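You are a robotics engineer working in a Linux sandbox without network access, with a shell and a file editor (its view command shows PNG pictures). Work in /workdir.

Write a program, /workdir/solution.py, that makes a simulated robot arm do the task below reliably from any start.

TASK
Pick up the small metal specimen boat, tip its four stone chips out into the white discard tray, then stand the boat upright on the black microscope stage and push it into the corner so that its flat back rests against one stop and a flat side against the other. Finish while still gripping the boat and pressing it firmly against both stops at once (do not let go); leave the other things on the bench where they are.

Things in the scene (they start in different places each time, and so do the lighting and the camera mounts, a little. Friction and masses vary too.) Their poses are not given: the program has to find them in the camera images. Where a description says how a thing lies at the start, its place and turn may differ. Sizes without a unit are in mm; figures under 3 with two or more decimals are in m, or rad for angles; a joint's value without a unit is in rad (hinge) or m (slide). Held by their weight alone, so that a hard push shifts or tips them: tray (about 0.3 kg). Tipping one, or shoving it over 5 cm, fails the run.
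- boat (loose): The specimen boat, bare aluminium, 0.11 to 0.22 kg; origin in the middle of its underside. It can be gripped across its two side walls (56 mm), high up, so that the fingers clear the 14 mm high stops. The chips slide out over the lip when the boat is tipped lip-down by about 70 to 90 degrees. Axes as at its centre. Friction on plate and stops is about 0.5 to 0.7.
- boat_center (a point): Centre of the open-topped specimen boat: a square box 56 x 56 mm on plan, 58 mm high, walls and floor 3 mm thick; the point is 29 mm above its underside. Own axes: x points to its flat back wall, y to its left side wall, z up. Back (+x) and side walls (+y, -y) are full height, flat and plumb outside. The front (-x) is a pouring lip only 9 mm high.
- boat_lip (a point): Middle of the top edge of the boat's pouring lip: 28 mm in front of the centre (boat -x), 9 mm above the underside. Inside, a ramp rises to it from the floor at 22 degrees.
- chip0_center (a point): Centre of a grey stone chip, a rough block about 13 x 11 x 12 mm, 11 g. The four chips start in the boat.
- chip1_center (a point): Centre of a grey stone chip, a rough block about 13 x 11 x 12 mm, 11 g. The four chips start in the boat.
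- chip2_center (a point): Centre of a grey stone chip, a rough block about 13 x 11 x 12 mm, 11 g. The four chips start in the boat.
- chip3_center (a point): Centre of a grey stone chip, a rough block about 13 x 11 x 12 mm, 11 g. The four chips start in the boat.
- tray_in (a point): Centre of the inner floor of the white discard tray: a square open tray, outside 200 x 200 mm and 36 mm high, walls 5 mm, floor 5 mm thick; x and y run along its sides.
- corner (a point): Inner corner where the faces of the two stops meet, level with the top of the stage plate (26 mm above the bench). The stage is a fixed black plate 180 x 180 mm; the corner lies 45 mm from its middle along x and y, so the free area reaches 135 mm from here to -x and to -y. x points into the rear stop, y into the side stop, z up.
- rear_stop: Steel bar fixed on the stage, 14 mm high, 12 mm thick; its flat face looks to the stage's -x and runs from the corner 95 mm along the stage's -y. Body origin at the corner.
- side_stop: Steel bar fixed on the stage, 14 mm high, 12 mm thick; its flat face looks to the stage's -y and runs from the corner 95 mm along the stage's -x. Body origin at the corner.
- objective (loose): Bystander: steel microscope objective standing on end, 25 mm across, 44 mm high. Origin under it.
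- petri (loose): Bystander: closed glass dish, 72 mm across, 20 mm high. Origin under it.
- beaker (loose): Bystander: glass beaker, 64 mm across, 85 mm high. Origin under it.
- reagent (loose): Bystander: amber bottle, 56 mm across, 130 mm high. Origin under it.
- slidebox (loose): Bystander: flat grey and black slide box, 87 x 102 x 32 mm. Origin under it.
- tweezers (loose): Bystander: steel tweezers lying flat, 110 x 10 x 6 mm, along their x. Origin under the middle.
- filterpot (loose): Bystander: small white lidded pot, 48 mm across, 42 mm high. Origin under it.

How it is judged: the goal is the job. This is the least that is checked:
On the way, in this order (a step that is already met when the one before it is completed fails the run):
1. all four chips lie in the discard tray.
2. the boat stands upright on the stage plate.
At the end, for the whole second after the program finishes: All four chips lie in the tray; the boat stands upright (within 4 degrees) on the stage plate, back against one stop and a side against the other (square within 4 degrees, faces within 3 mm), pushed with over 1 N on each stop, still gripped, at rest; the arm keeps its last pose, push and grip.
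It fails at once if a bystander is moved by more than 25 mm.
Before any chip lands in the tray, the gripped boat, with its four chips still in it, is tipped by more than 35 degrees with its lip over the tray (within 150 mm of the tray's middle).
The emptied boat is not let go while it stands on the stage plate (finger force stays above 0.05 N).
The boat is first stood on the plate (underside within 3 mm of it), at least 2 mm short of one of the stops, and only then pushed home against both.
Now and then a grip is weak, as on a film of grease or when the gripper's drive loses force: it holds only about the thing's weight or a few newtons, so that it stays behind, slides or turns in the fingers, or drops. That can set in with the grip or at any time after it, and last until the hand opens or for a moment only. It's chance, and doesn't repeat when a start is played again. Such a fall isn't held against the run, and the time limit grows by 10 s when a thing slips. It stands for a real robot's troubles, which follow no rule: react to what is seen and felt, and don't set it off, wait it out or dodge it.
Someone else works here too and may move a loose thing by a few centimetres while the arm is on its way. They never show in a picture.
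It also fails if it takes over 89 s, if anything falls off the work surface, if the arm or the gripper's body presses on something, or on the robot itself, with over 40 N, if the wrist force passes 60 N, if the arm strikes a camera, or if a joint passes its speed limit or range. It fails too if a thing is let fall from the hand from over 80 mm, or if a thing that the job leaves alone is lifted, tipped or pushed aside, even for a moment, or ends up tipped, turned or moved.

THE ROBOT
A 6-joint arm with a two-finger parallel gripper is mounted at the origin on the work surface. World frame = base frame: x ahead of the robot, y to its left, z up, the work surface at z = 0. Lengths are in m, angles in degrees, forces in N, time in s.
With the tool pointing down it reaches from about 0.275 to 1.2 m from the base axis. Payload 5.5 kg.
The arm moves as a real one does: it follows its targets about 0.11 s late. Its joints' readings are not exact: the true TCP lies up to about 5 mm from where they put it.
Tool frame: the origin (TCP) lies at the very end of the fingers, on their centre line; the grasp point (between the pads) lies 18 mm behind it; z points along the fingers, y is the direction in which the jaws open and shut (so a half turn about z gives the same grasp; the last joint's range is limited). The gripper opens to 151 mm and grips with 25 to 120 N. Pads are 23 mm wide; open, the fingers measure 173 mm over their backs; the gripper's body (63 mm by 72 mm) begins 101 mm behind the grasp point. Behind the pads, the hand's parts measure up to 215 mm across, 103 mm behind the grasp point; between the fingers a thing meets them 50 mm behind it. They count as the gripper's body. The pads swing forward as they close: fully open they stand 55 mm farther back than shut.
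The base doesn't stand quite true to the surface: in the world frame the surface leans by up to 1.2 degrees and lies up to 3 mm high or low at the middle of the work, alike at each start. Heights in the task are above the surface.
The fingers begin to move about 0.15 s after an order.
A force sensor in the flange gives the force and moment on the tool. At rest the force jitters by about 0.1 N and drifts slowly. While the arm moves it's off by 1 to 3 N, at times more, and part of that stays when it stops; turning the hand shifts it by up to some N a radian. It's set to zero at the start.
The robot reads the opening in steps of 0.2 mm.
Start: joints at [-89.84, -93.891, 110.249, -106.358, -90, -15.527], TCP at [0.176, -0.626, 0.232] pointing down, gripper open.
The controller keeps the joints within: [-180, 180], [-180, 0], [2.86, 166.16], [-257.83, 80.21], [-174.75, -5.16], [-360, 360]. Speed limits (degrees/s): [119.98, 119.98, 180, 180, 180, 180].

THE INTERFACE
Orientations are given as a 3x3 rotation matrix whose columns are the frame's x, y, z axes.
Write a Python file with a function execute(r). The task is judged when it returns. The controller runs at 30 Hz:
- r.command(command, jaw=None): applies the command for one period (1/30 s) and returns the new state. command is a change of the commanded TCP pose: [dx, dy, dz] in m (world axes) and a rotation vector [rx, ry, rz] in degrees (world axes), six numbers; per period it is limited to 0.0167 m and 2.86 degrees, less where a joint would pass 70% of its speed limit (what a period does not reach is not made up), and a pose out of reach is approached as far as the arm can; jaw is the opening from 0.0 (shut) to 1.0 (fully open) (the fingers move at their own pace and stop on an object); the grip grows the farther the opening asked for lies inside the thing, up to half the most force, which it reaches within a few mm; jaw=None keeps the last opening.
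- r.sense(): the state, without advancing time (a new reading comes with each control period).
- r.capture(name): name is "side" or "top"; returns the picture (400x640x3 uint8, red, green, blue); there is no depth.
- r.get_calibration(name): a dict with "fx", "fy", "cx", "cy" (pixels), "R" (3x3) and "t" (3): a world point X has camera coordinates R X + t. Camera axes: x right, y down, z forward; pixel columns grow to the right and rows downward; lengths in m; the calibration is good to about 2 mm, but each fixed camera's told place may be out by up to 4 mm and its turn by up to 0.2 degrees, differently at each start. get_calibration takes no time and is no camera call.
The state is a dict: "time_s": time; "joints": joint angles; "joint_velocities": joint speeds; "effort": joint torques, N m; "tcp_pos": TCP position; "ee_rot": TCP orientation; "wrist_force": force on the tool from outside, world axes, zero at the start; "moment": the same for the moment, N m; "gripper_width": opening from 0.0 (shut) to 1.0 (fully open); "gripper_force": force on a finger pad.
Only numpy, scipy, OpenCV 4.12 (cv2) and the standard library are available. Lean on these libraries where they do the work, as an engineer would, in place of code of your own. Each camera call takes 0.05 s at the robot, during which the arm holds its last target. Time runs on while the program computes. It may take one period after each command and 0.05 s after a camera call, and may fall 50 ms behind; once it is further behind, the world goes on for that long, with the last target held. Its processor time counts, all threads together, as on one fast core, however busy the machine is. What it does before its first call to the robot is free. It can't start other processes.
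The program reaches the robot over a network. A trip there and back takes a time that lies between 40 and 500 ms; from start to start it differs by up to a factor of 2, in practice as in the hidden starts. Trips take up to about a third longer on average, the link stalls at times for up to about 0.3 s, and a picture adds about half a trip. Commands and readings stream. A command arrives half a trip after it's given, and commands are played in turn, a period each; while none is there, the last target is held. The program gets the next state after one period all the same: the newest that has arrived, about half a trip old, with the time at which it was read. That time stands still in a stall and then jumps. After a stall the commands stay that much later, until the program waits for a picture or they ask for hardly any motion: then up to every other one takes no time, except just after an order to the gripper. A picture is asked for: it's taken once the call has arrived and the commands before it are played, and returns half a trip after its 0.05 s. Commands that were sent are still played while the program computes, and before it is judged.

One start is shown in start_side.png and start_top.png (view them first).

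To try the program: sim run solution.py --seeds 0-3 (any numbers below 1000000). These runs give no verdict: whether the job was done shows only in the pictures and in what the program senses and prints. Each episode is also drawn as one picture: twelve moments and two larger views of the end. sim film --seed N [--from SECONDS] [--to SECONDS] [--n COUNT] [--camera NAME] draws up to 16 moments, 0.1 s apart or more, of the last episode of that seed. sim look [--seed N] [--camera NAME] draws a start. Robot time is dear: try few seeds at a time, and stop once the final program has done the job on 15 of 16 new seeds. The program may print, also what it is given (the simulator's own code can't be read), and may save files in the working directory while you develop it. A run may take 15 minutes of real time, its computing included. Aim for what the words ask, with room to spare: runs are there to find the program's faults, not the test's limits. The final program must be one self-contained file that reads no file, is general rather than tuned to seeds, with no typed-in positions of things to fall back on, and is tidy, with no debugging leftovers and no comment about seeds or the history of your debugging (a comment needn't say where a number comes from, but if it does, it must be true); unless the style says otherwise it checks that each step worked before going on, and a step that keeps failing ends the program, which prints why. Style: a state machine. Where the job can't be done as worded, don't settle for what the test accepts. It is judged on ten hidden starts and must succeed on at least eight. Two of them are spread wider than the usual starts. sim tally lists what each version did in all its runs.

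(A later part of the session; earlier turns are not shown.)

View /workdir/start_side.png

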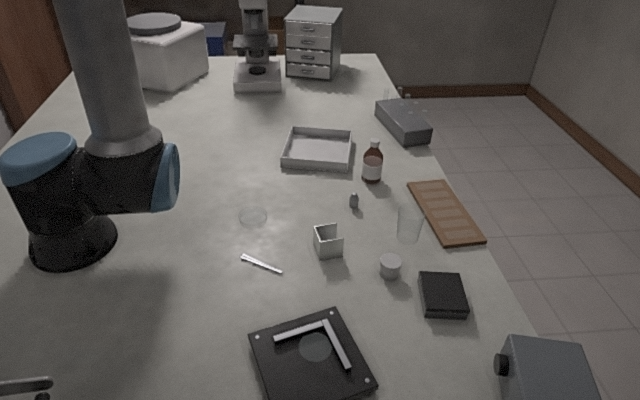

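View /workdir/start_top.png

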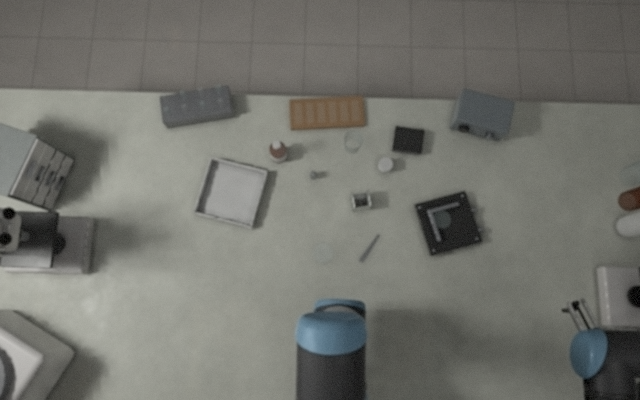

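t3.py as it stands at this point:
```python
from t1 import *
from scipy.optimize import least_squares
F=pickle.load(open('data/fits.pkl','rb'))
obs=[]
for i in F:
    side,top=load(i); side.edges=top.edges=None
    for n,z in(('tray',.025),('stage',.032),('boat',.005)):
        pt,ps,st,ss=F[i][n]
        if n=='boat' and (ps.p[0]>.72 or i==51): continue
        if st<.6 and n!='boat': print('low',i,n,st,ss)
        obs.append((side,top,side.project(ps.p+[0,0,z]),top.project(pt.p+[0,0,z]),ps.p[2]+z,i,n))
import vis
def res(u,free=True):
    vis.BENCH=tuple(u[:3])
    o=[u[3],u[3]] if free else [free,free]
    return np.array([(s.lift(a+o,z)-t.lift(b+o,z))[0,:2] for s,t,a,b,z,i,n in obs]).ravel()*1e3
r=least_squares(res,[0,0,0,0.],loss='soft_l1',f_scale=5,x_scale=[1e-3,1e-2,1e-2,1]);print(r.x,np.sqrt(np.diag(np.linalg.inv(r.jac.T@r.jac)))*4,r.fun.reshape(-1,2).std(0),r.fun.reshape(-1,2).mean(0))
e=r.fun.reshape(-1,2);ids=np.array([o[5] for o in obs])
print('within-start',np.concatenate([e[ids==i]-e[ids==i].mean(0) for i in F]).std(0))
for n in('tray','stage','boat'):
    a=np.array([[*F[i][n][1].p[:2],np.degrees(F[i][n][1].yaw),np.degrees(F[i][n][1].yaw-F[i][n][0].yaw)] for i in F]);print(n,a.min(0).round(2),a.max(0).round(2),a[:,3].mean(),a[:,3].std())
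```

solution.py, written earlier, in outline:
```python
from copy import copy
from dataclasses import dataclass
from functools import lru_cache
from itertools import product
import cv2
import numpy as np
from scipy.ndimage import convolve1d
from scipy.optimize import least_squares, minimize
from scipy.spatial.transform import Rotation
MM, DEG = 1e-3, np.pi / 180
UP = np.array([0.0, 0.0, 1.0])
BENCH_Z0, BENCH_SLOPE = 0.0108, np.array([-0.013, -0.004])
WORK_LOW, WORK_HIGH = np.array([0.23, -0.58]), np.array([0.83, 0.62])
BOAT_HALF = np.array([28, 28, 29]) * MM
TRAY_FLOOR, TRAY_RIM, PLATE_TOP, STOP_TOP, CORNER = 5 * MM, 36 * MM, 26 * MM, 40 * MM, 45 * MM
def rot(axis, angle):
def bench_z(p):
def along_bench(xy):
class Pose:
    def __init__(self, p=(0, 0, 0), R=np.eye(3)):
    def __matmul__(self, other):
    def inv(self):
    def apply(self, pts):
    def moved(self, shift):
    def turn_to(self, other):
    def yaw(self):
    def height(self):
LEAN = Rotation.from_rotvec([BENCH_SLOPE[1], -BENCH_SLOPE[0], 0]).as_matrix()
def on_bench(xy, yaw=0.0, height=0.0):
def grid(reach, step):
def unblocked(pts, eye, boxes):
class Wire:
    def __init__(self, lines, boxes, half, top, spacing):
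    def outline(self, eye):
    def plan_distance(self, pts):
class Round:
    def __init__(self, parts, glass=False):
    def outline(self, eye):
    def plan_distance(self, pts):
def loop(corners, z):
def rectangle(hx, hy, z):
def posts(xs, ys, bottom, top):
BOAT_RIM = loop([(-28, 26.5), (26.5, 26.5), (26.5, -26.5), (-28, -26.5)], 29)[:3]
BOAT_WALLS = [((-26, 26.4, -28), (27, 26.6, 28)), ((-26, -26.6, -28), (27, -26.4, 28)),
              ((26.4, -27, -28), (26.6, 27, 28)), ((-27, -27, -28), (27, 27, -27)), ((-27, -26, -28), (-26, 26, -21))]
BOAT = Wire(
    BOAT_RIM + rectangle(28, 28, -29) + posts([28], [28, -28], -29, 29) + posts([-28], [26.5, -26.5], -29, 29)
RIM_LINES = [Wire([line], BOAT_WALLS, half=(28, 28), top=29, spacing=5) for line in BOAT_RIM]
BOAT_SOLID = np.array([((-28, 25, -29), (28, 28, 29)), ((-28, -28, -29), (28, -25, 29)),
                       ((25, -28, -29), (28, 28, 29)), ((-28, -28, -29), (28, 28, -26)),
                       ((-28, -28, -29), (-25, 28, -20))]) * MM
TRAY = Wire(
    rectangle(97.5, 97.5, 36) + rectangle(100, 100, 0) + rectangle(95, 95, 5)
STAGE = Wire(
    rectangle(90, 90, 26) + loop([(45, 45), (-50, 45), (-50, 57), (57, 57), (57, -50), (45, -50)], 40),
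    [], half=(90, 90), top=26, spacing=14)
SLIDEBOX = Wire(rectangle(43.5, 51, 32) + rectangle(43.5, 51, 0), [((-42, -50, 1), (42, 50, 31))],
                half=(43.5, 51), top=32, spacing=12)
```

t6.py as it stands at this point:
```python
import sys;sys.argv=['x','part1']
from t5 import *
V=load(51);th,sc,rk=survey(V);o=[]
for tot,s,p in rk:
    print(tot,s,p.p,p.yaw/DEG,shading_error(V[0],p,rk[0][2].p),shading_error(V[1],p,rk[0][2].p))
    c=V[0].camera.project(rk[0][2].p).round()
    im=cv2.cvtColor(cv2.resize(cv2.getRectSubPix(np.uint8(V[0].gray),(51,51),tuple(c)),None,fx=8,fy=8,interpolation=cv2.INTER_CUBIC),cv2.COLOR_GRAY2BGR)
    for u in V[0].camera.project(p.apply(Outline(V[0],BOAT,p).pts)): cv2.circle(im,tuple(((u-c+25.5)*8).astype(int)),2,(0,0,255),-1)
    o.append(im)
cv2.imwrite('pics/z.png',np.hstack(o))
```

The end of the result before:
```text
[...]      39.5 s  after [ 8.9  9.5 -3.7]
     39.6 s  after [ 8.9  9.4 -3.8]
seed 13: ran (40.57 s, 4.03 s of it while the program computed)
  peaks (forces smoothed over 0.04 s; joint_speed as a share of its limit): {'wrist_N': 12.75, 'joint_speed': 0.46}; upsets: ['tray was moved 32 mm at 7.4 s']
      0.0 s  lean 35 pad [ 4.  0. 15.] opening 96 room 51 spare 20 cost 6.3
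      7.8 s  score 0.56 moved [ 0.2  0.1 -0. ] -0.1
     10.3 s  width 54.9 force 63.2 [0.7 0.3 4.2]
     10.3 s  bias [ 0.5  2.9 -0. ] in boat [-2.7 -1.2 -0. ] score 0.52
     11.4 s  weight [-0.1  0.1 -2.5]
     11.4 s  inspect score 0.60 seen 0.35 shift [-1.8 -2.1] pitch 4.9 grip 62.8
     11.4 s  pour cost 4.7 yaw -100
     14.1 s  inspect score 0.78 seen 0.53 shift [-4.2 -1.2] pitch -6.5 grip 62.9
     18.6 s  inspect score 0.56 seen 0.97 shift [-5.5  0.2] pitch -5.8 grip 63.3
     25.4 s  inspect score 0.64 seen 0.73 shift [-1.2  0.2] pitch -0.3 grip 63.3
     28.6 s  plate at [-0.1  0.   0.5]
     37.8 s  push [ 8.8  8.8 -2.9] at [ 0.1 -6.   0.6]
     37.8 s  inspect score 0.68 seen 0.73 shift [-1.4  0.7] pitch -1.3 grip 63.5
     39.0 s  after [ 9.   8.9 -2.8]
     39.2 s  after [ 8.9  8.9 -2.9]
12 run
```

```bash
cd /workdir; sim tally; cat > plot.py <<'E'
import pickle,numpy as np,cv2,sys
rows=[]
for s in sys.argv[1:]:
    L=pickle.load(open('runs/seed%s.pkl'%s,'rb'))['log'];t=np.array([l[2]['time_s'] for l in L]);T=max(45,t[-1])
    im=np.full((200,950,3),255,np.uint8)
    def pl(y,c,k,o): cv2.polylines(im,[np.int32(np.c_[t/T*950,o-np.clip(y*k,-300,300)])],False,c,1)
    for x in range(0,int(T),5): cv2.line(im,(int(x/T*950),0),(int(x/T*950),200),(220,220,220))
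    pl(np.array([l[2]['gripper_force'] for l in L]),(0,0,0),1.2,100)
    pl(np.array([l[2]['gripper_width']*151-55 for l in L]),(255,0,255),10,60)
    f=np.array([l[2]['wrist_force'] for l in L])
    for k,c in enumerate([(0,0,255),(0,160,0),(255,0,0)]): pl(f[:,k],c,4,140)
    cv2.putText(im,s,(2,15),0,.6,(0,0,0),2);im[-1]=0;rows.append(im)
if len(rows)%2: rows.append(rows[-1]*0)
cv2.imwrite('pics/z.png',np.vstack([np.hstack(rows[i:i+2]) for i in range(0,len(rows),2)]))
E
python3 plot.py $(seq 0 13)
```

View /workdir/pics/z.png

```text
version 1, grab.py: 2 runs, on seeds 0-1; peak wrist force 0 N, highest fall 0 mm, largest shift of a thing to be left alone 0 mm
version 2, grab.py: 56 runs, on seeds 0-55; peak wrist force 0 N, highest fall 0 mm, largest shift of a thing to be left alone 0 mm
version 3, probe.py: 1 runs, on seeds 0; peak wrist force 60 N, highest fall 0 mm, largest shift of a thing to be left alone 0 mm
version 4, probe.py: 1 runs, on seeds 0; peak wrist force 26 N, highest fall 0 mm, largest shift of a thing to be left alone 0 mm
version 5, dev.py: 4 runs, on seeds 0-3; peak wrist force 7 N, highest fall 0 mm, largest shift of a thing to be left alone 0 mm
version 6, dev.py: 14 runs, on seeds 0-13; peak wrist force 16 N, highest fall 22 mm, largest shift of a thing to be left alone 0 mm
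The program as it stands hasn't run.
```

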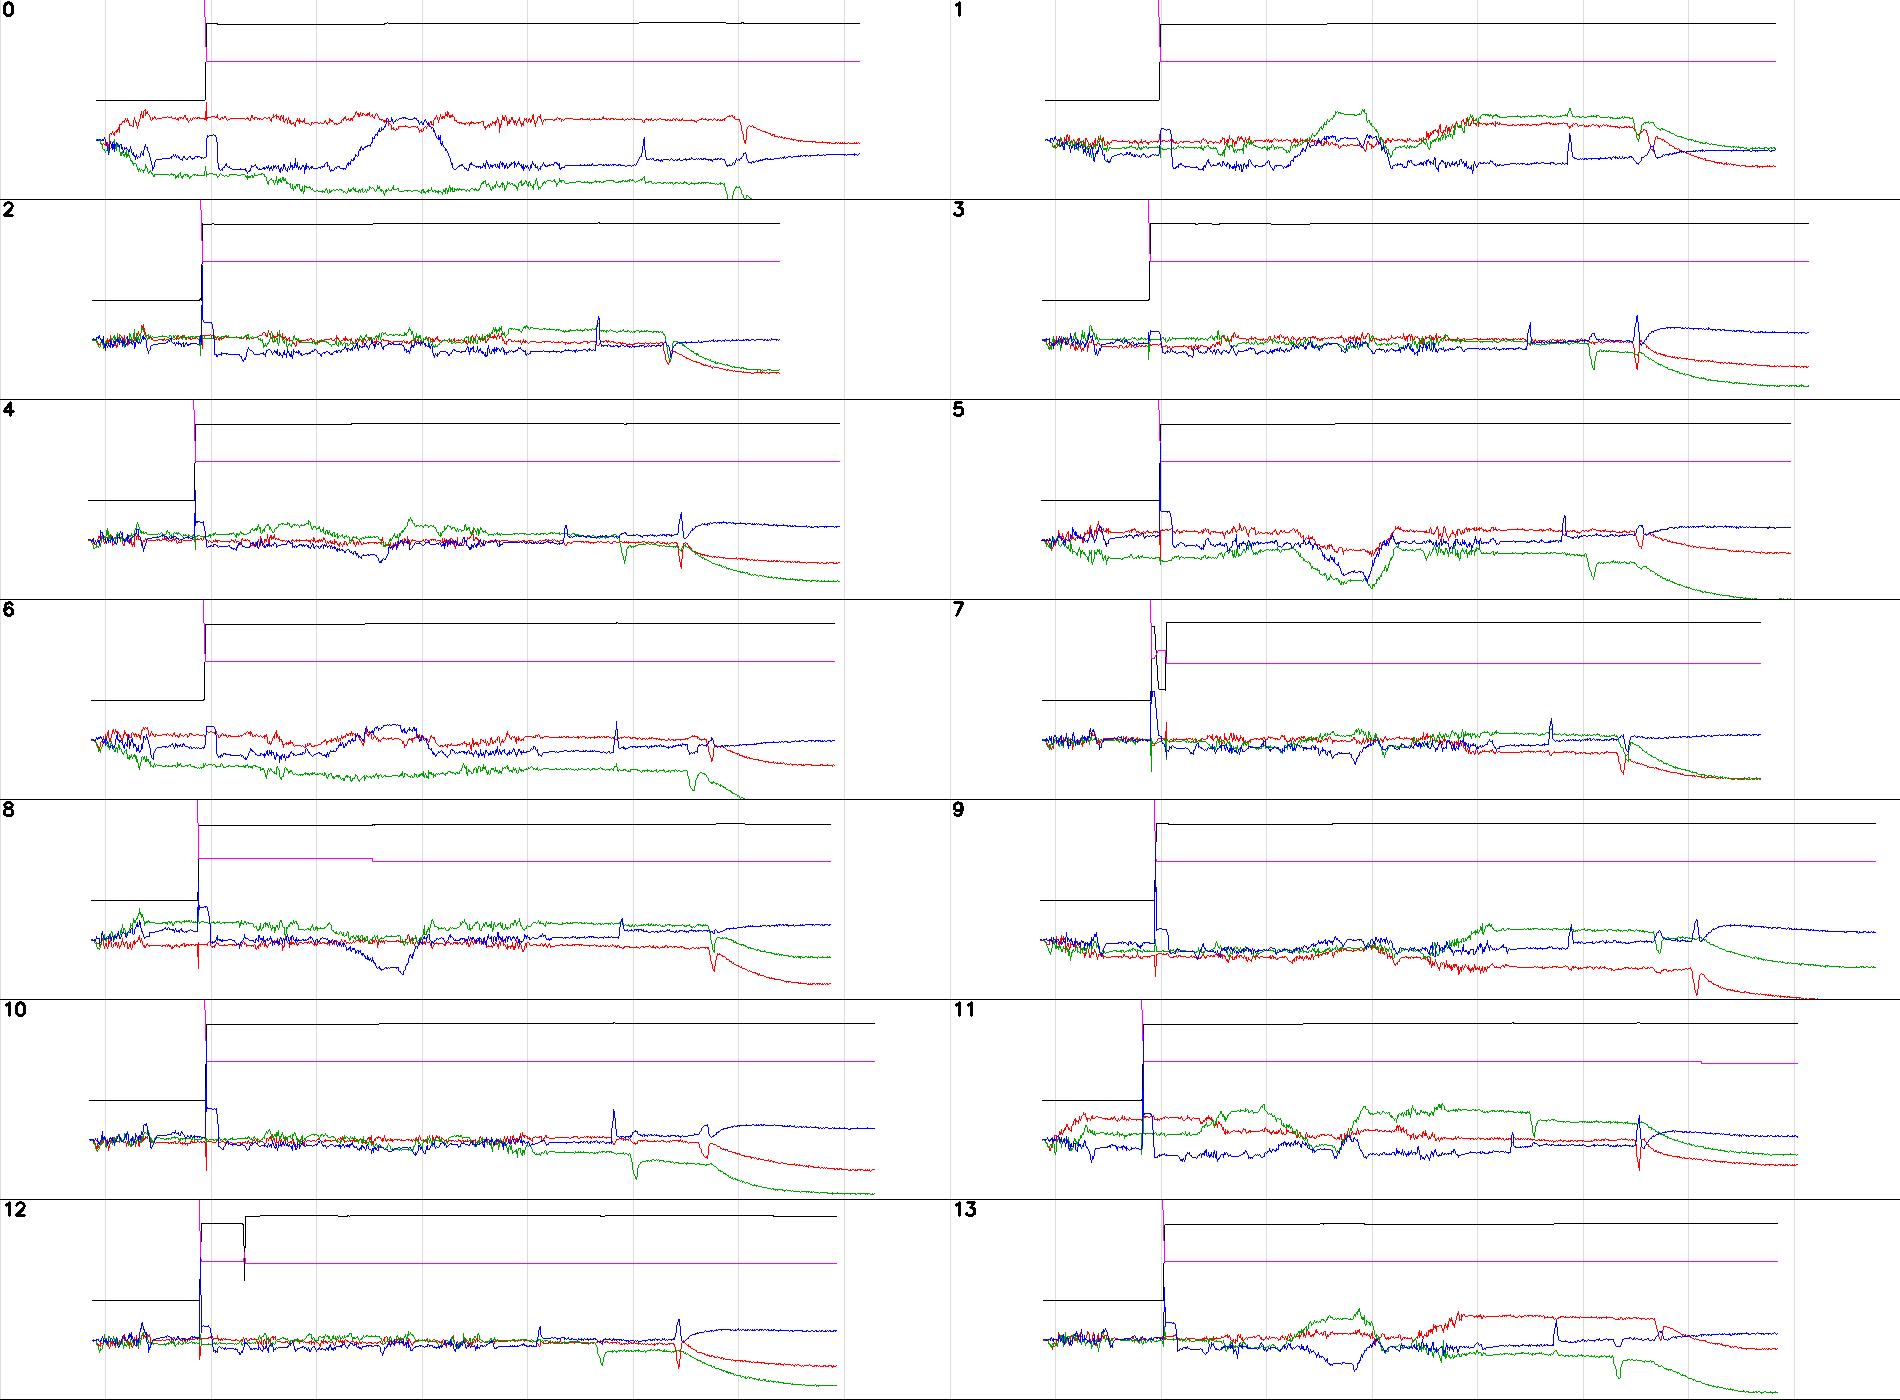

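```bash
cd /workdir; python3 - <<'E'
import pickle,numpy as np
np.set_printoptions(suppress=True,precision=2,linewidth=200)
for s,a,b in((7,9.3,10.6),(12,11.3,12.0),(9,9.5,10.0)):
  L=pickle.load(open('runs/seed%d.pkl'%s,'rb'))['log']
  for c,j,st in L:
    if a<st['time_s']<b: print(s,round(st['time_s'],2),round(st['gripper_force'],1),round(st['gripper_width']*151,1),st['wrist_force'],st['moment'],st['tcp_pos']*1e3)
E
cat > crops.py <<'E'
import pickle,numpy as np,cv2,sys
from solution import *
rows=[]
for s in sys.argv[1:]:
    d=pickle.load(open('runs/seed%s.pkl'%s,'rb'));c=Camera('side',d['cside'],1);o=[]
    for n,im,st,k in d['pics'][5:]:
        if n!='side':continue
        u=c.project(Pose(st['tcp_pos'],st['ee_rot']).apply([0,0,-.015]))
        x=cv2.resize(cv2.getRectSubPix(cv2.convertScaleAbs(im[:,:,::-1],alpha=1.3),(70,70),tuple(u.round())),None,fx=3,fy=3,interpolation=cv2.INTER_CUBIC)
        cv2.putText(x,'%s %.1f'%(s,st['time_s']),(2,15),0,.5,(255,0,0),1);o.append(x)
    rows.append(o)
n=min(9,max(map(len,rows)));R=[]
for o in rows:
    o+=[o[0]*0]*(-len(o)%n); R+=[np.hstack(o[i:i+n]) for i in range(0,len(o),n)]
cv2.imwrite('pics/z.png',np.vstack(R))
E
python3 crops.py 0 1 3 7 8 10 11 12
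```

View /workdir/pics/z.png

```text
7 9.33 0.0 88.3 [ 0.02  0.05 -0.3 ] [-1.44 -1.16  0.01] [545.33 -20.94  28.89]
7 9.37 0.0 83.0 [ 0.18  0.05 -0.17] [-1.43 -1.15  0.01] [545.32 -20.93  28.89]
7 9.4 0.0 77.7 [-0.02  0.06 -0.06] [-1.44 -1.18  0.02] [545.33 -20.93  28.89]
7 9.43 0.0 72.4 [-0.16  0.03 -0.24] [-1.44 -1.18  0.03] [545.33 -20.94  28.89]
7 9.47 0.0 67.1 [ 0.1  -0.04 -0.17] [-1.45 -1.16  0.01] [545.32 -20.93  28.89]
7 9.5 0.0 61.7 [-0.1  -0.08 -0.13] [-1.44 -1.17  0.02] [545.33 -20.93  28.89]
7 9.53 15.7 56.4 [-1.24 -7.88 18.81] [0.29 1.66 0.96] [545.34 -20.92  28.9 ]
7 9.57 60.9 55.1 [-0.8   0.44  9.19] [0.17 0.39 0.32] [545.61 -21.06  29.39]
7 9.6 61.2 55.1 [-1.28 -0.83 12.08] [0.48 0.74 0.41] [545.61 -21.05  29.37]
7 9.63 61.2 55.1 [-1.28 -0.83 12.17] [0.52 0.72 0.41] [545.61 -21.05  29.37]
7 9.67 61.2 55.1 [-1.28 -0.95 12.09] [0.51 0.71 0.39] [545.62 -21.05  29.38]
7 9.7 61.2 55.1 [-1.   -0.95 12.1 ] [0.51 0.69 0.4 ] [545.61 -21.05  29.38]
7 9.88 9.7 56.0 [ 0.49 -0.58  1.04] [-1.36 -1.17  0.02] [545.41 -20.98  28.96]
7 9.91 8.9 56.0 [ 0.47 -0.25  1.19] [-1.34 -1.15  0.02] [545.4  -20.98  28.95]
7 9.94 8.7 56.0 [ 0.33 -0.26  1.03] [-1.35 -1.16  0.01] [545.4  -20.98  28.95]
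7 9.97 8.6 56.0 [ 0.45 -0.4   0.83] [-1.35 -1.16  0.02] [545.4  -20.97  28.94]
7 10.01 8.6 56.0 [ 0.51 -0.3   0.82] [-1.36 -1.18  0.01] [545.4  -20.97  28.94]
7 10.04 8.6 56.0 [ 0.67 -0.2   0.02] [-1.48 -1.33 -0.03] [545.4  -20.97  28.95]
7 10.07 8.5 56.0 [ 0.27 -0.07 -0.88] [-1.52 -1.38 -0.03] [545.38 -20.96  28.98]
7 10.11 8.5 56.0 [ 0.43  0.06 -0.9 ] [-1.55 -1.37 -0.03] [545.33 -20.93  29.07]
7 10.14 8.5 56.0 [ 0.15  0.18 -1.2 ] [-1.54 -1.38 -0.02] [545.28 -20.9   29.29]
7 10.18 8.4 56.0 [ 0.3  -0.11 -1.54] [-1.52 -1.37 -0.03] [545.26 -20.89  29.66]
7 10.21 8.3 56.0 [-0.01  0.03 -1.64] [-1.53 -1.37 -0.05] [545.25 -20.88  30.25]
7 10.24 64.2 54.7 [ 4.3  -4.97 -4.2 ] [-3.07 -2.43  0.01] [545.27 -20.89  31.11]
7 10.28 64.2 54.7 [ 0.39 -0.35 -2.84] [-1.87 -1.5  -0.  ] [545.31 -20.94  32.15]
7 10.31 64.2 54.7 [-0.14  0.09 -2.7 ] [-1.81 -1.42  0.02] [545.23 -20.91  33.36]
7 10.34 64.2 54.7 [-0.3  -0.28 -2.86] [-1.79 -1.41  0.01] [545.19 -20.89  34.75]
7 10.38 64.2 54.7 [-0.57 -0.45 -2.19] [-1.77 -1.41  0.03] [545.2  -20.9   36.25]
7 10.41 64.2 54.7 [-0.21 -0.38 -1.69] [-1.74 -1.39  0.03] [545.22 -20.9   37.75]
7 10.44 64.2 54.7 [ 0.12 -0.31 -1.94] [-1.75 -1.39  0.02] [545.27 -20.93  39.17]
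7 10.47 64.2 54.7 [ 0.16 -0.37 -2.23] [-1.73 -1.39  0.  ] [545.3  -20.94  40.43]
7 10.51 64.2 54.7 [ 0.01 -0.48 -1.69] [-1.74 -1.38  0.02] [545.32 -20.96  41.47]
7 10.54 64.2 54.7 [-0.07 -0.46 -1.4 ] [-1.75 -1.37  0.03] [545.35 -20.97  42.3 ]
7 10.57 64.2 54.7 [-0.01 -0.38 -1.7 ] [-1.73 -1.38  0.01] [545.35 -20.97  42.89]
12 11.33 63.5 54.9 [-0.26 -0.68 -3.12] [ 1.96  1.43 -0.04] [521.84 -13.28  45.08]
12 11.37 63.5 54.9 [-0.31 -0.63 -3.56] [ 1.98  1.46 -0.04] [521.8  -13.29  46.13]
12 11.4 63.5 54.9 [-0.45 -0.14 -3.68] [ 1.98  1.47 -0.05] [521.75 -13.29  47.68]
12 11.43 63.5 54.9 [ 0.11 -0.9  -2.84] [ 1.99  1.46 -0.04] [521.72 -13.29  49.83]
12 11.47 63.5 54.9 [-0.45 -1.25 -3.17] [ 1.99  1.44 -0.04] [521.71 -13.29  52.56]
12 11.5 63.3 54.9 [-0.04 -1.18 -3.09] [ 1.95  1.44 -0.05] [521.73 -13.29  55.8 ]
12 11.53 63.3 54.9 [ 0.53 -0.92 -2.11] [ 1.9   1.42 -0.05] [521.78 -13.29  59.43]
12 11.57 27.7 55.5 [ 0.18 -1.15 -1.43] [ 1.78  1.31 -0.04] [521.86 -13.29  63.23]
12 11.6 16.2 55.8 [-0.16 -1.08  0.09] [ 1.65  1.18 -0.03] [521.98 -13.3   67.03]
12 11.63 69.9 54.7 [ 0.5  -0.55 -0.8 ] [1.8  1.18 0.05] [522.02 -13.27  70.43]
12 11.67 69.9 54.7 [ 0.39 -0.73 -0.82] [ 1.78  1.31 -0.04] [522.11 -13.27  73.47]
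12 11.7 69.9 54.7 [-0.35 -0.29 -1.01] [ 1.78  1.29 -0.03] [522.18 -13.27  75.96]
12 11.73 69.9 54.7 [-0.19 -0.46 -0.9 ] [ 1.78  1.31 -0.04] [522.21 -13.27  77.85]
12 11.77 69.9 54.7 [-0.13 -0.68 -1.35] [ 1.8   1.32 -0.04] [522.22 -13.26  79.2 ]
12 11.8 69.9 54.7 [-0.03 -0.54 -1.66] [ 1.82  1.34 -0.05] [522.2  -13.26  80.06]
12 11.83 69.9 54.7 [-0.04 -0.98 -1.73] [ 1.85  1.35 -0.04] [522.17 -13.26  80.57]
12 11.87 69.9 54.7 [ 0.26 -0.84 -2.31] [ 1.86  1.37 -0.05] [522.12 -13.26  80.82]
12 11.9 69.9 54.7 [ 0.33 -0.78 -2.22] [ 1.86  1.38 -0.04] [522.08 -13.27  80.94]
12 11.93 69.9 54.7 [ 0.18 -0.79 -2.26] [ 1.86  1.38 -0.03] [522.06 -13.27  81.  ]
12 11.97 69.9 54.7 [ 0.22 -0.66 -2.33] [ 1.87  1.39 -0.05] [522.02 -13.27  80.98]
9 9.53 0.0 87.0 [-3.92 -2.78 -0.8 ] [-0.52  1.1  -0.07] [551.59  35.13  26.59]
9 9.57 0.0 81.7 [-3.82 -2.9  -0.81] [-0.5   1.11 -0.06] [551.59  35.14  26.6 ]
9 9.6 0.0 76.3 [-3.93 -2.79 -0.83] [-0.51  1.11 -0.08] [551.59  35.14  26.59]
9 9.63 0.0 71.0 [-3.88 -2.78 -0.89] [-0.52  1.12 -0.08] [551.59  35.13  26.59]
9 9.67 0.0 65.7 [-3.94 -2.84 -0.87] [-0.51  1.11 -0.08] [551.58  35.14  26.59]
9 9.7 0.0 60.4 [-4.21 -2.78 -0.5 ] [-0.48  1.16 -0.06] [551.6   35.12  26.6 ]
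9 9.73 32.3 55.3 [-9.21  0.08 24.32] [ 1.77 -1.02  0.48] [551.66  35.1   26.66]
9 9.77 63.8 54.9 [-4.06 -2.85  2.44] [-0.29  0.62 -0.11] [552.02  34.99  27.  ]
9 9.8 63.8 54.9 [-3.51 -2.68  2.44] [-0.24  0.59 -0.11] [551.98  34.99  26.97]
9 9.83 63.8 54.9 [-3.72 -2.86  2.67] [-0.26  0.47 -0.14] [551.98  35.    26.97]
9 9.87 63.8 54.9 [-3.43 -2.87  2.58] [-0.25  0.51 -0.14] [551.98  34.99  26.97]
9 9.9 63.8 54.9 [-3.46 -2.75  2.8 ] [-0.25  0.5  -0.13] [551.98  35.    26.97]
```

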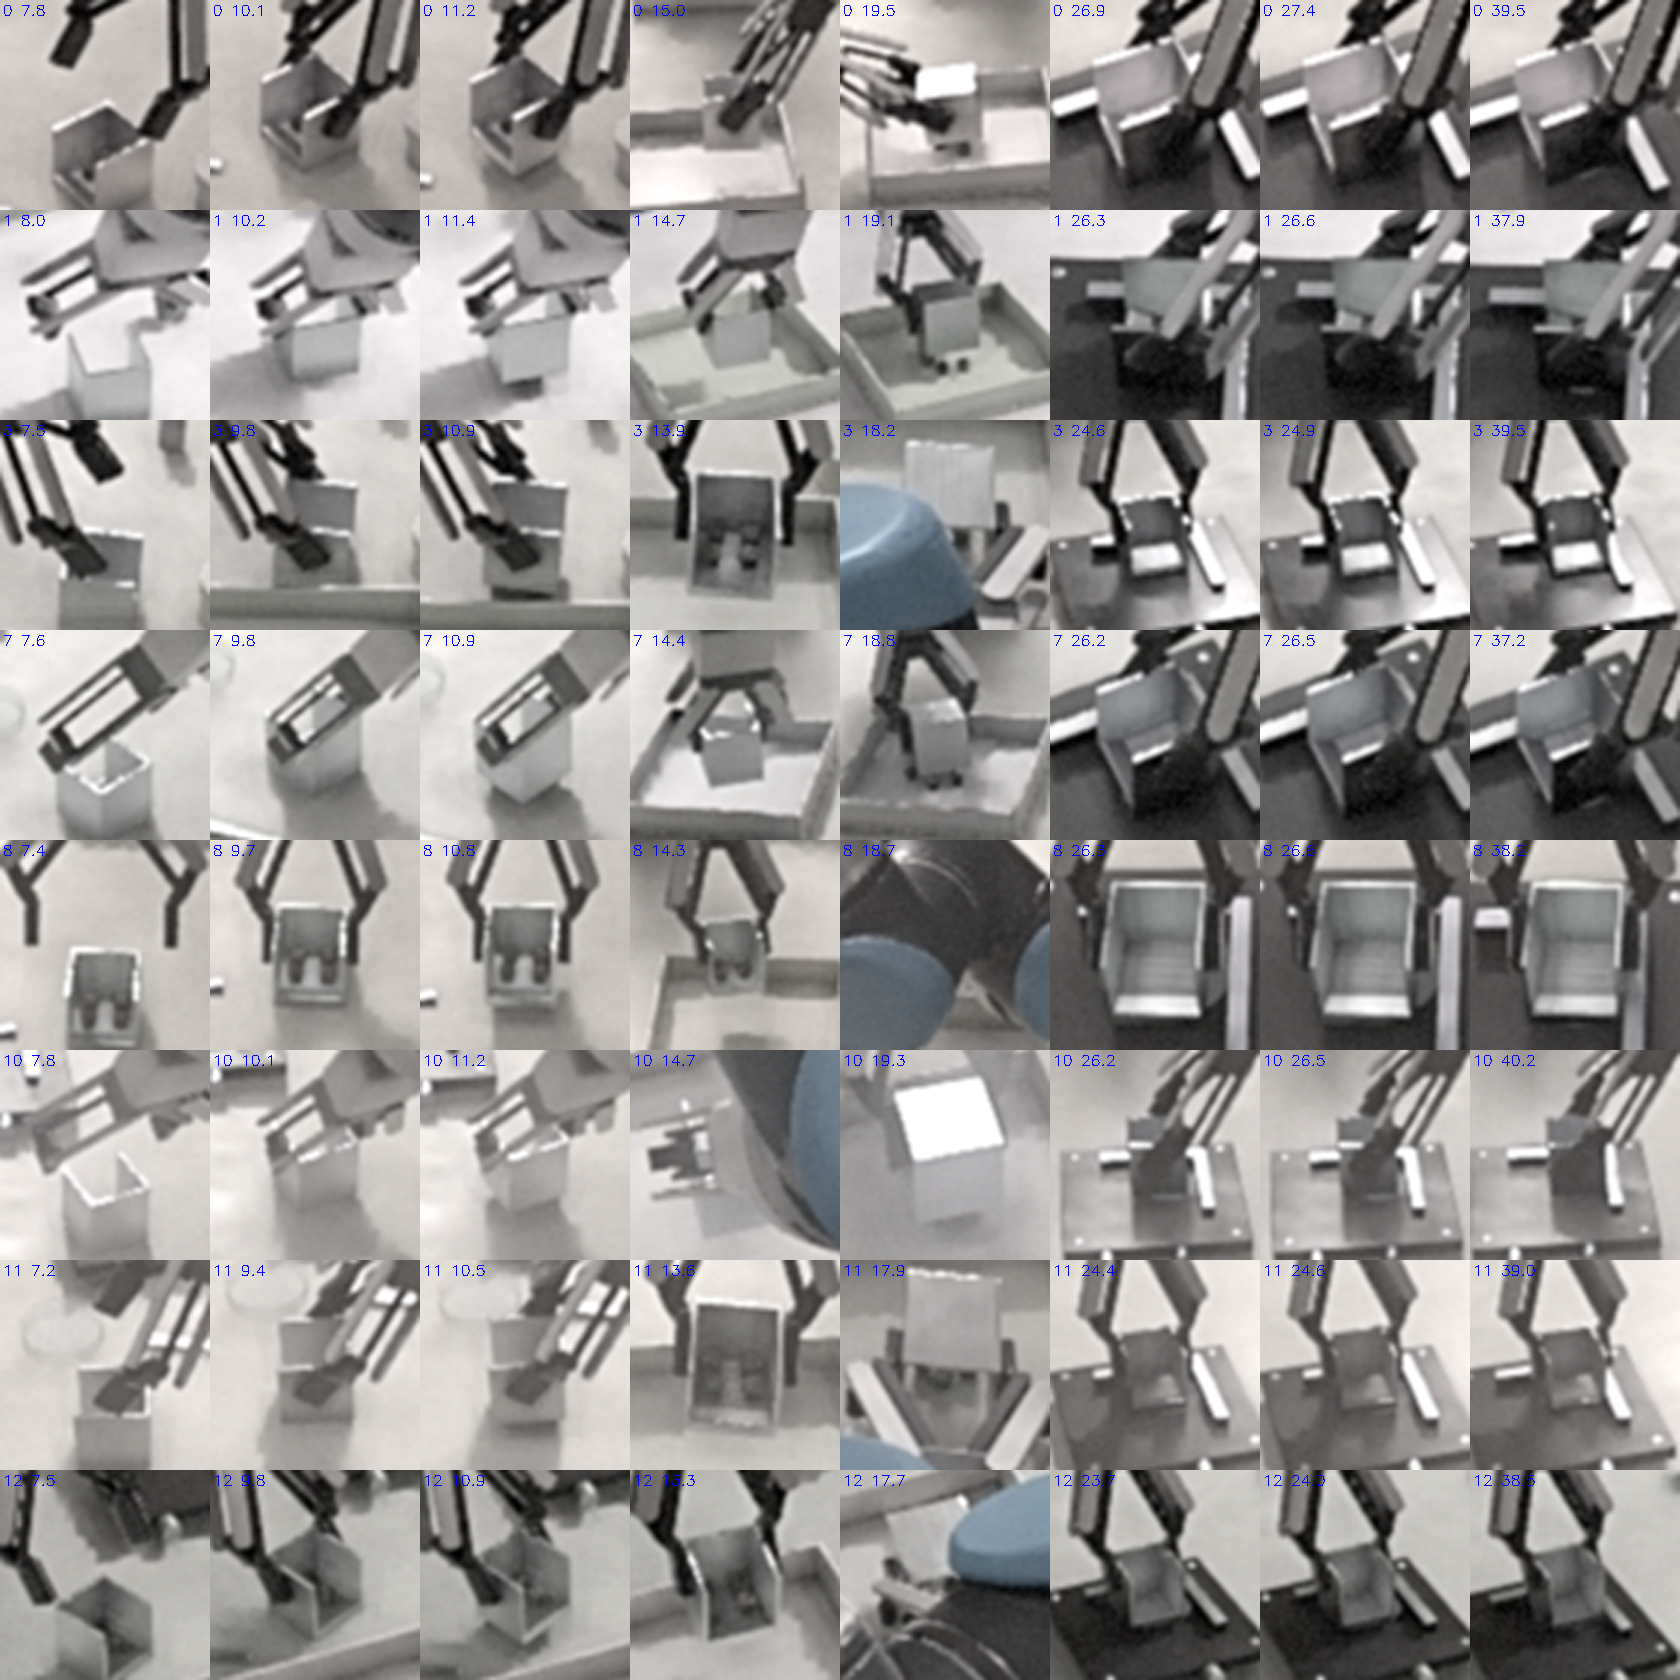

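```bash
cd /workdir; cat > chips.py <<'E'
import pickle,numpy as np,cv2,sys
from solution import *
T=pickle.load(open('data/things.pkl','rb'));o=[]
for s in range(14):
    d=pickle.load(open('runs/seed%s.pkl'%s,'rb'))
    k=[i for i,p in enumerate(d['pics']) if p[0]=='top'][-1];c=[]
    for n,im,_,_ in d['pics'][k-1:k+1]:
        cam=Camera(n,d['c'+n],1);P=Pose(*T[s]['TRAY']);uv=np.float32(cam.project(P.apply(np.c_[grid(.11,.001),np.full(221**2,.011)]))).reshape(221,221,2)
        c.append(cv2.remap(cv2.convertScaleAbs(im,alpha=1.3),uv,None,cv2.INTER_CUBIC))
    o.append(np.vstack(c))
cv2.imwrite('pics/z.png',np.vstack([np.hstack(o[:7]),np.hstack(o[7:])])[:,:,::-1])
E
python3 chips.py
```

View /workdir/pics/z.png

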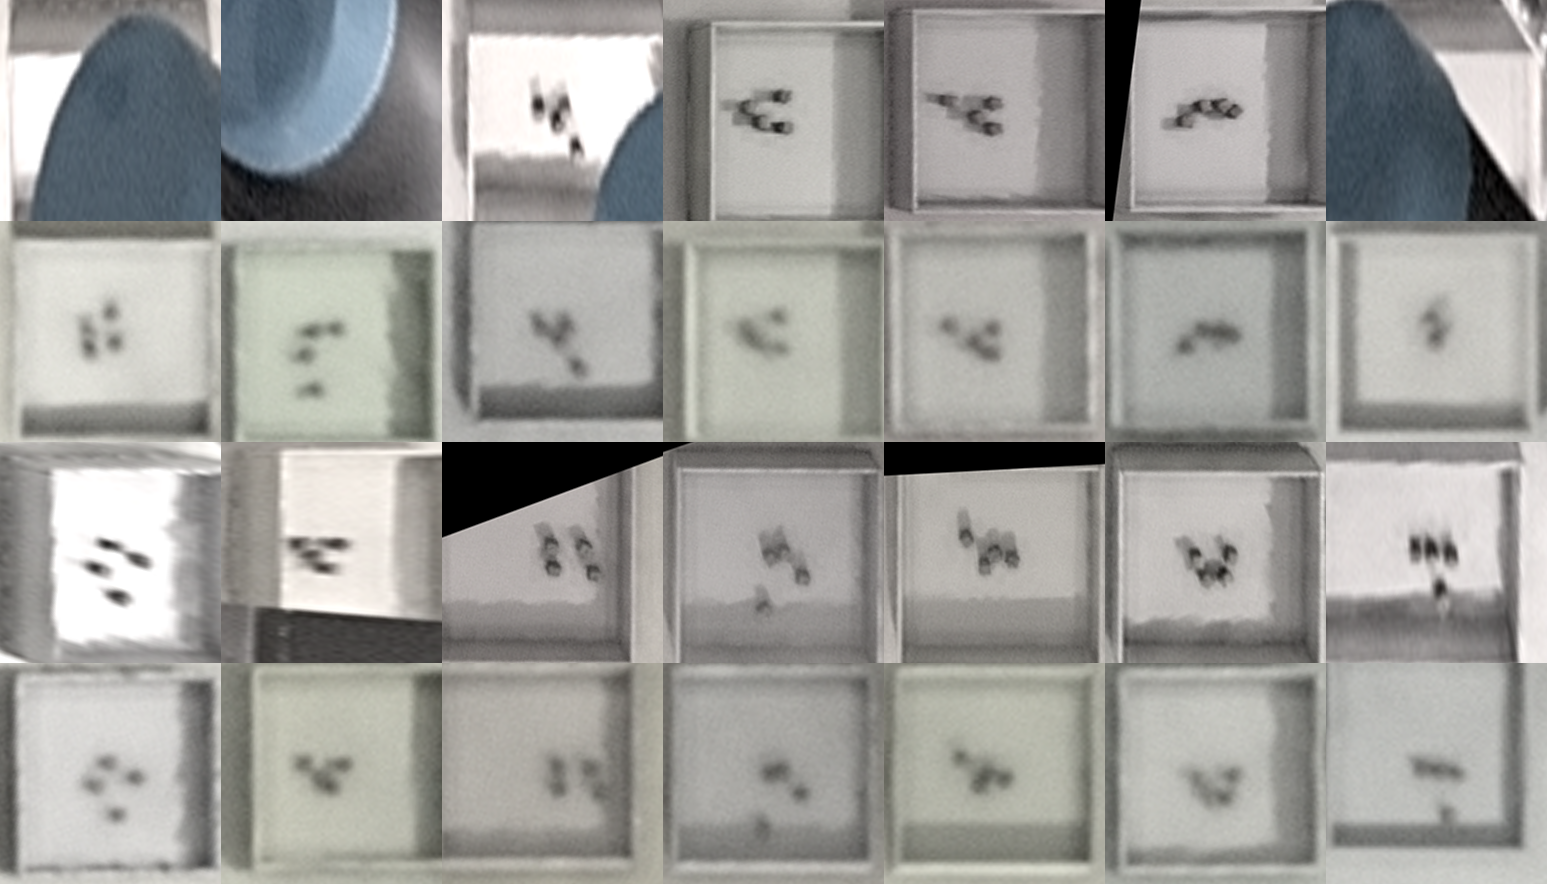

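```bash
cd /workdir; cat >> t3.py <<'E'
r=least_squares(lambda u:res(u,.5),[0,0,0.],loss='soft_l1',f_scale=5,x_scale=[1e-3,1e-2,1e-2]);print('half px',r.x,r.fun.reshape(-1,2).std(0),r.fun.reshape(-1,2).mean(0))
E
python3 t3.py | tail -1
cat > chips.py <<'E'
import pickle,numpy as np,cv2,sys
from solution import *
T=pickle.load(open('data/things.pkl','rb'));o=[]
def floor(v,P):
    uv=np.float32(v.camera.project(P.apply(np.c_[grid(.084,.002),np.full(85**2,.011)]))).reshape(85,85,2)
    return np.log(cv2.GaussianBlur(cv2.remap(v.gray,uv,None,cv2.INTER_LINEAR),(0,0),1))
for s in range(14):
    d=pickle.load(open('runs/seed%s.pkl'%s,'rb'));cam=Camera('top',d['ctop'],1)
    tops=[p[1] for p in d['pics'] if p[0]=='top']
    v0,v1=View(cam,tops[:2]),View(cam,tops[-1:])
    s0,p0=find_near([v0],TRAY,Pose(*T[s]['TRAY']),.02);s1,p1=find_near([v1],TRAY,p0,.06,np.arange(-20,21,4)*DEG)
    res=[]
    for f in(floor(v1,p1),floor(v0,p0)):
        dark=np.maximum(cv2.morphologyEx(f,cv2.MORPH_CLOSE,np.ones((1,41))),0)
        bg=np.minimum(cv2.morphologyEx(f,cv2.MORPH_CLOSE,np.ones((1,45))),cv2.morphologyEx(f,cv2.MORPH_CLOSE,np.ones((45,1))))
        dark=1-np.exp(f-bg);res.append(dark)
    dark=res[0];m=dark>.09
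    print(s,round(s1,2),((p1.p-p0.p)/MM).round(),round(p0.turn_to(p1)[2]/DEG),'sum %.0f area %.0f peak %.2f  sum/peak %.0f empty %.0f'%(dark[m].sum()*4,m.sum()*4,dark.max(),dark[m].sum()*4/dark.max(),res[1][res[1]>.09].sum()*4))
    o.append(cv2.resize(np.uint8(np.clip(np.vstack(res)*600,0,255)),None,fx=2.5,fy=2.5))
cv2.imwrite('pics/z.png',np.vstack([np.hstack(o[:7]),np.hstack(o[7:])]))
E
python3 chips.py
```

View /workdir/pics/z.png

```text
boat [ 4.5000e-01 -1.2000e-01 -1.7302e+02  0.0000e+00] [  0.75   0.23 163.76   0.  ] 0.0 0.0
0 0.7 [-0. -0.  0.] 0 sum 457 area 2392 peak 0.42  sum/peak 1090 empty 20
1 0.62 [0. 0. 0.] 0 sum 476 area 2780 peak 0.38  sum/peak 1265 empty 68
2 0.79 [17. -9. -0.] 0 sum 391 area 2028 peak 0.37  sum/peak 1043 empty 19
3 0.74 [-13.  21.   0.] 0 sum 395 area 2268 peak 0.34  sum/peak 1147 empty 30
4 0.68 [ 1.  0. -0.] 0 sum 452 area 2408 peak 0.37  sum/peak 1234 empty 45
5 0.72 [ 0.  0. -0.] 0 sum 472 area 2364 peak 0.41  sum/peak 1158 empty 53
6 0.82 [0. 0. 0.] 0 sum 301 area 1604 peak 0.39  sum/peak 778 empty 7
7 0.68 [0. 0. 0.] 0 sum 414 area 2464 peak 0.35  sum/peak 1181 empty 62
8 0.74 [10. 13. -0.] 0 sum 466 area 2232 peak 0.41  sum/peak 1146 empty 39
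9 0.72 [-19. -11.   0.] 0 sum 305 area 1872 peak 0.28  sum/peak 1073 empty 32
10 0.73 [-0.  0.  0.] 0 sum 341 area 1992 peak 0.35  sum/peak 969 empty 30
11 0.78 [0. 0. 0.] 0 sum 464 area 2324 peak 0.41  sum/peak 1136 empty 35
12 0.77 [0. 0. 0.] 0 sum 466 area 2572 peak 0.37  sum/peak 1273 empty 69
13 0.84 [-17. -27.   0.] 0 sum 351 area 1764 peak 0.36  sum/peak 977 empty 9
Traceback (most recent call last):
  File "/workdir/t3.py", line 22, in <module>
    r=least_squares(lambda u:res(u,.5),[0,0,0.],loss='soft_l1',f_scale=5,x_scale=[1e-3,1e-2,1e-2]);print('half px',r.x,r.fun.reshape(-1,2).std(0),r.fun.reshape(-1,2).mean(0))
  File "/workdir/t3.py", line 22, in <lambda>
    r=least_squares(lambda u:res(u,.5),[0,0,0.],loss='soft_l1',f_scale=5,x_scale=[1e-3,1e-2,1e-2]);print('half px',r.x,r.fun.reshape(-1,2).std(0),r.fun.reshape(-1,2).mean(0))
                             ~~~^^^^^^
  File "/workdir/t3.py", line 15, in res
    o=[u[3],u[3]] if free else [free,free]
       ~^^^
IndexError: index 3 is out of bounds for axis 0 with size 3
```

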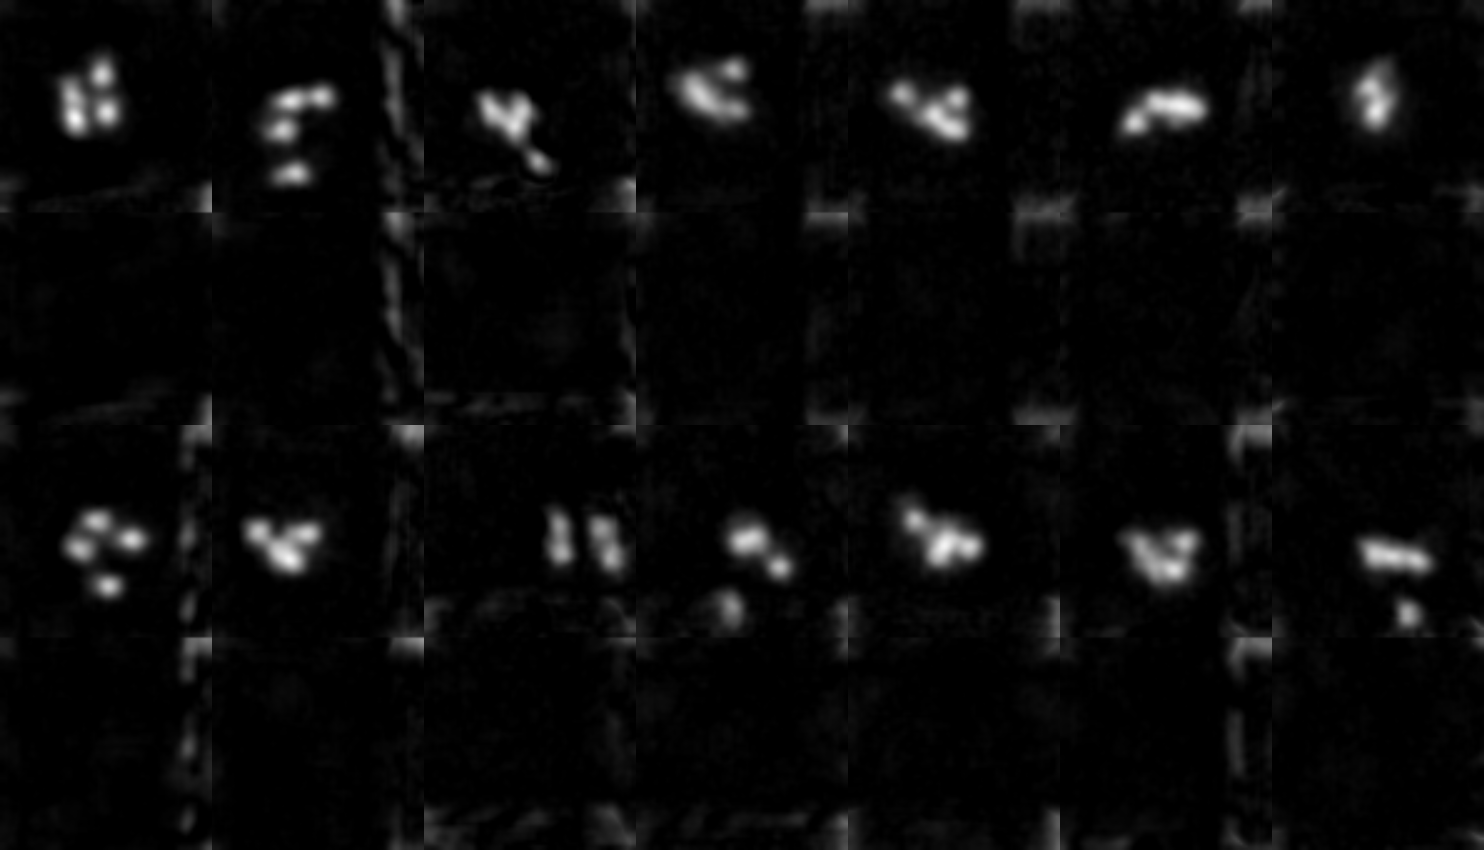

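```bash
cd /workdir; sed -i 's/lambda u:res(u,.5),/lambda u:res(np.r_[u,.5]),/' t3.py; python3 t3.py | tail -1; sim film --seed 6 --from 22 --to 23 --n 2 --camera side; python3 crops.py 6 2 4 5 9 13
```

View /workdir/pics/z.png

```text
half px [ 0.01151556 -0.01540655 -0.00781718] [5.53960632 6.45642773] [ 1.4108103  -0.19299769]
picture: /workdir/pics/part_0_6.png
```

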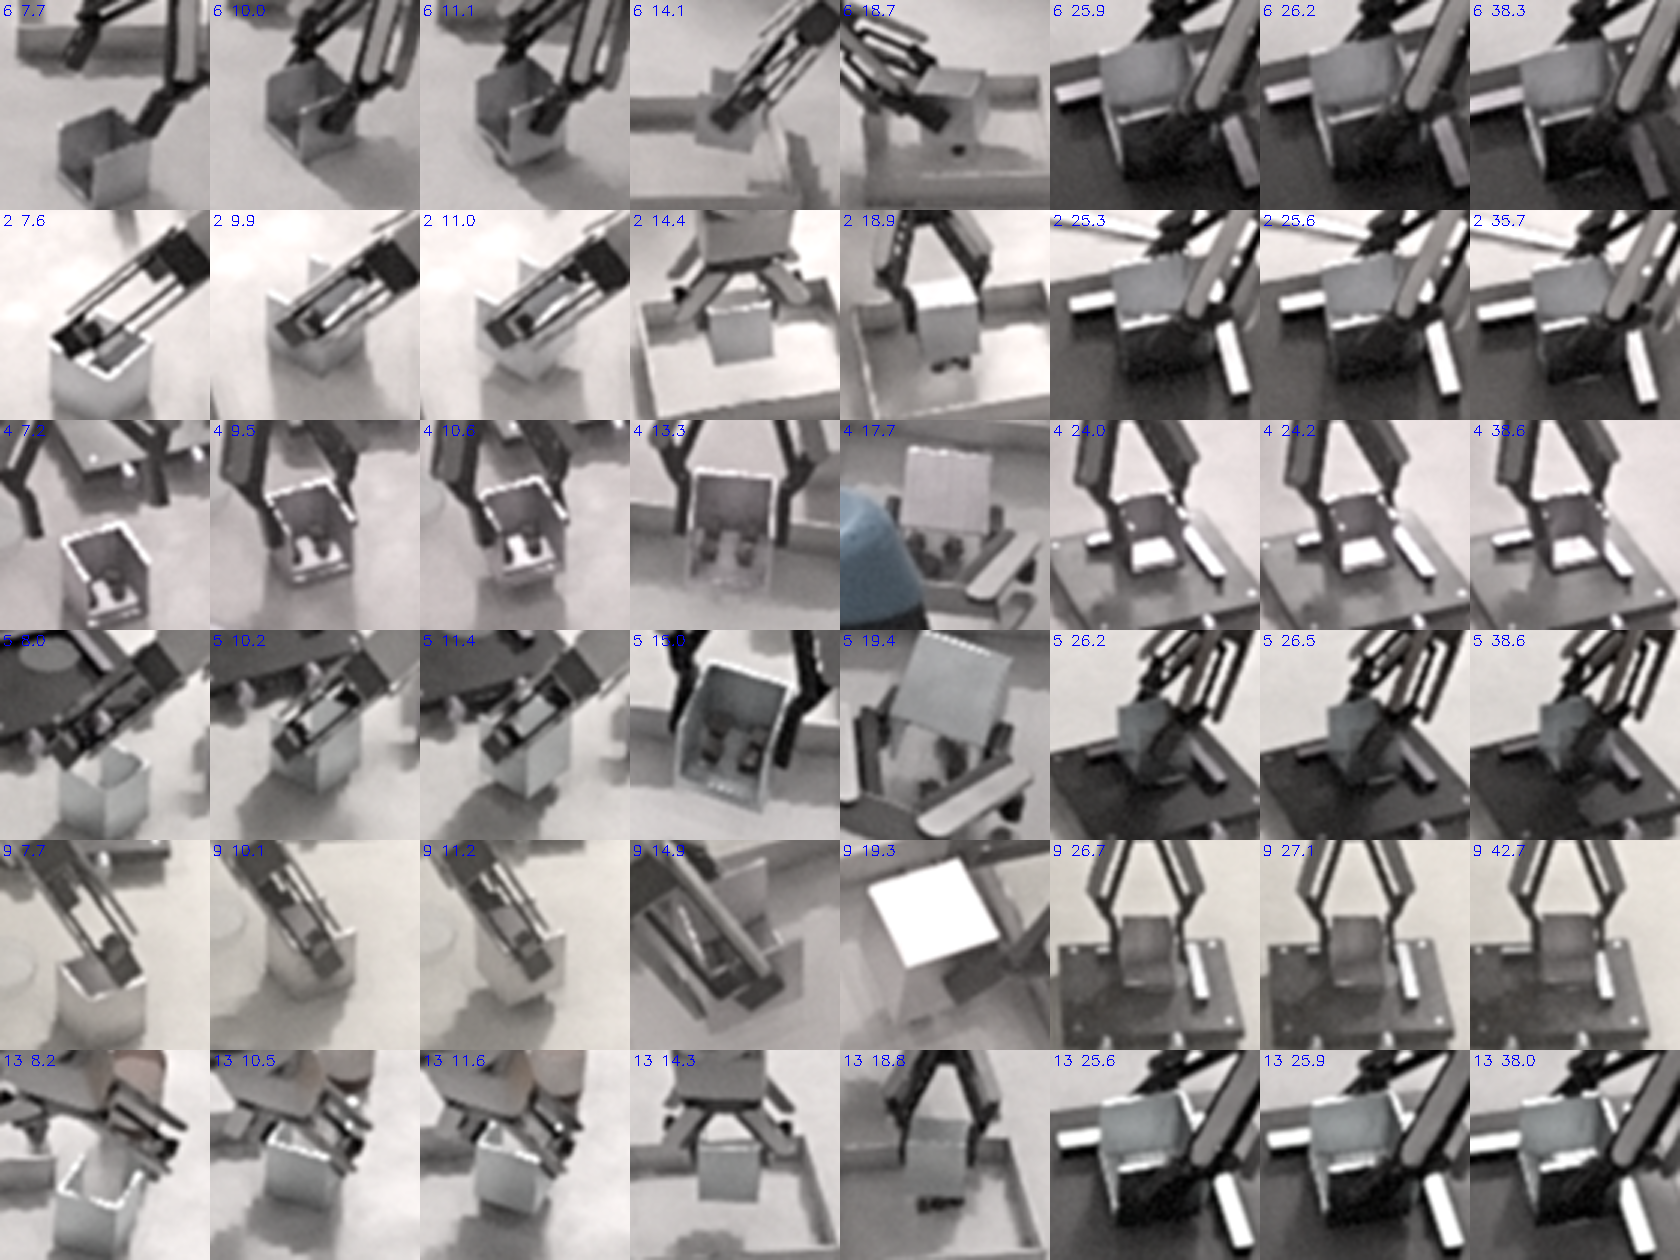

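View /workdir/pics/part_0_6.png

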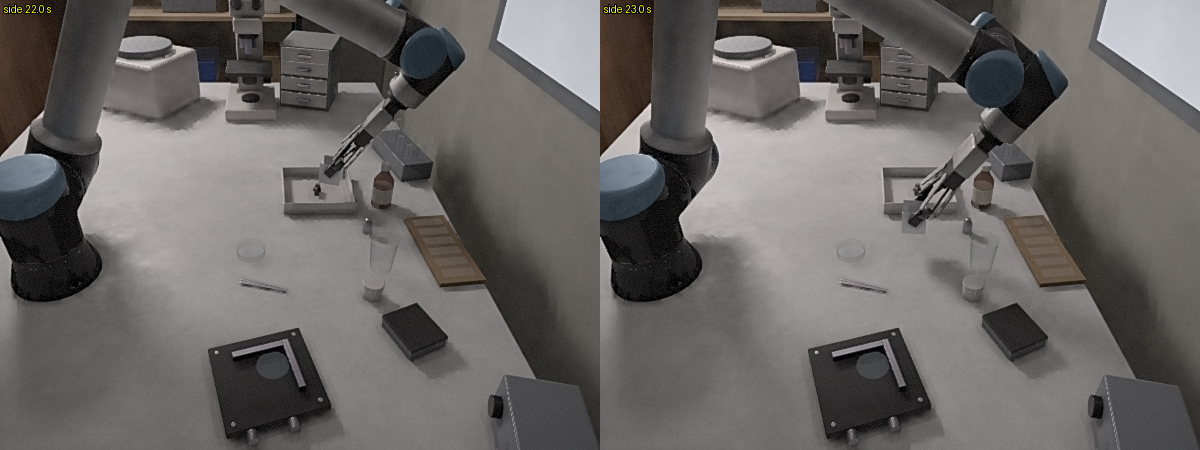

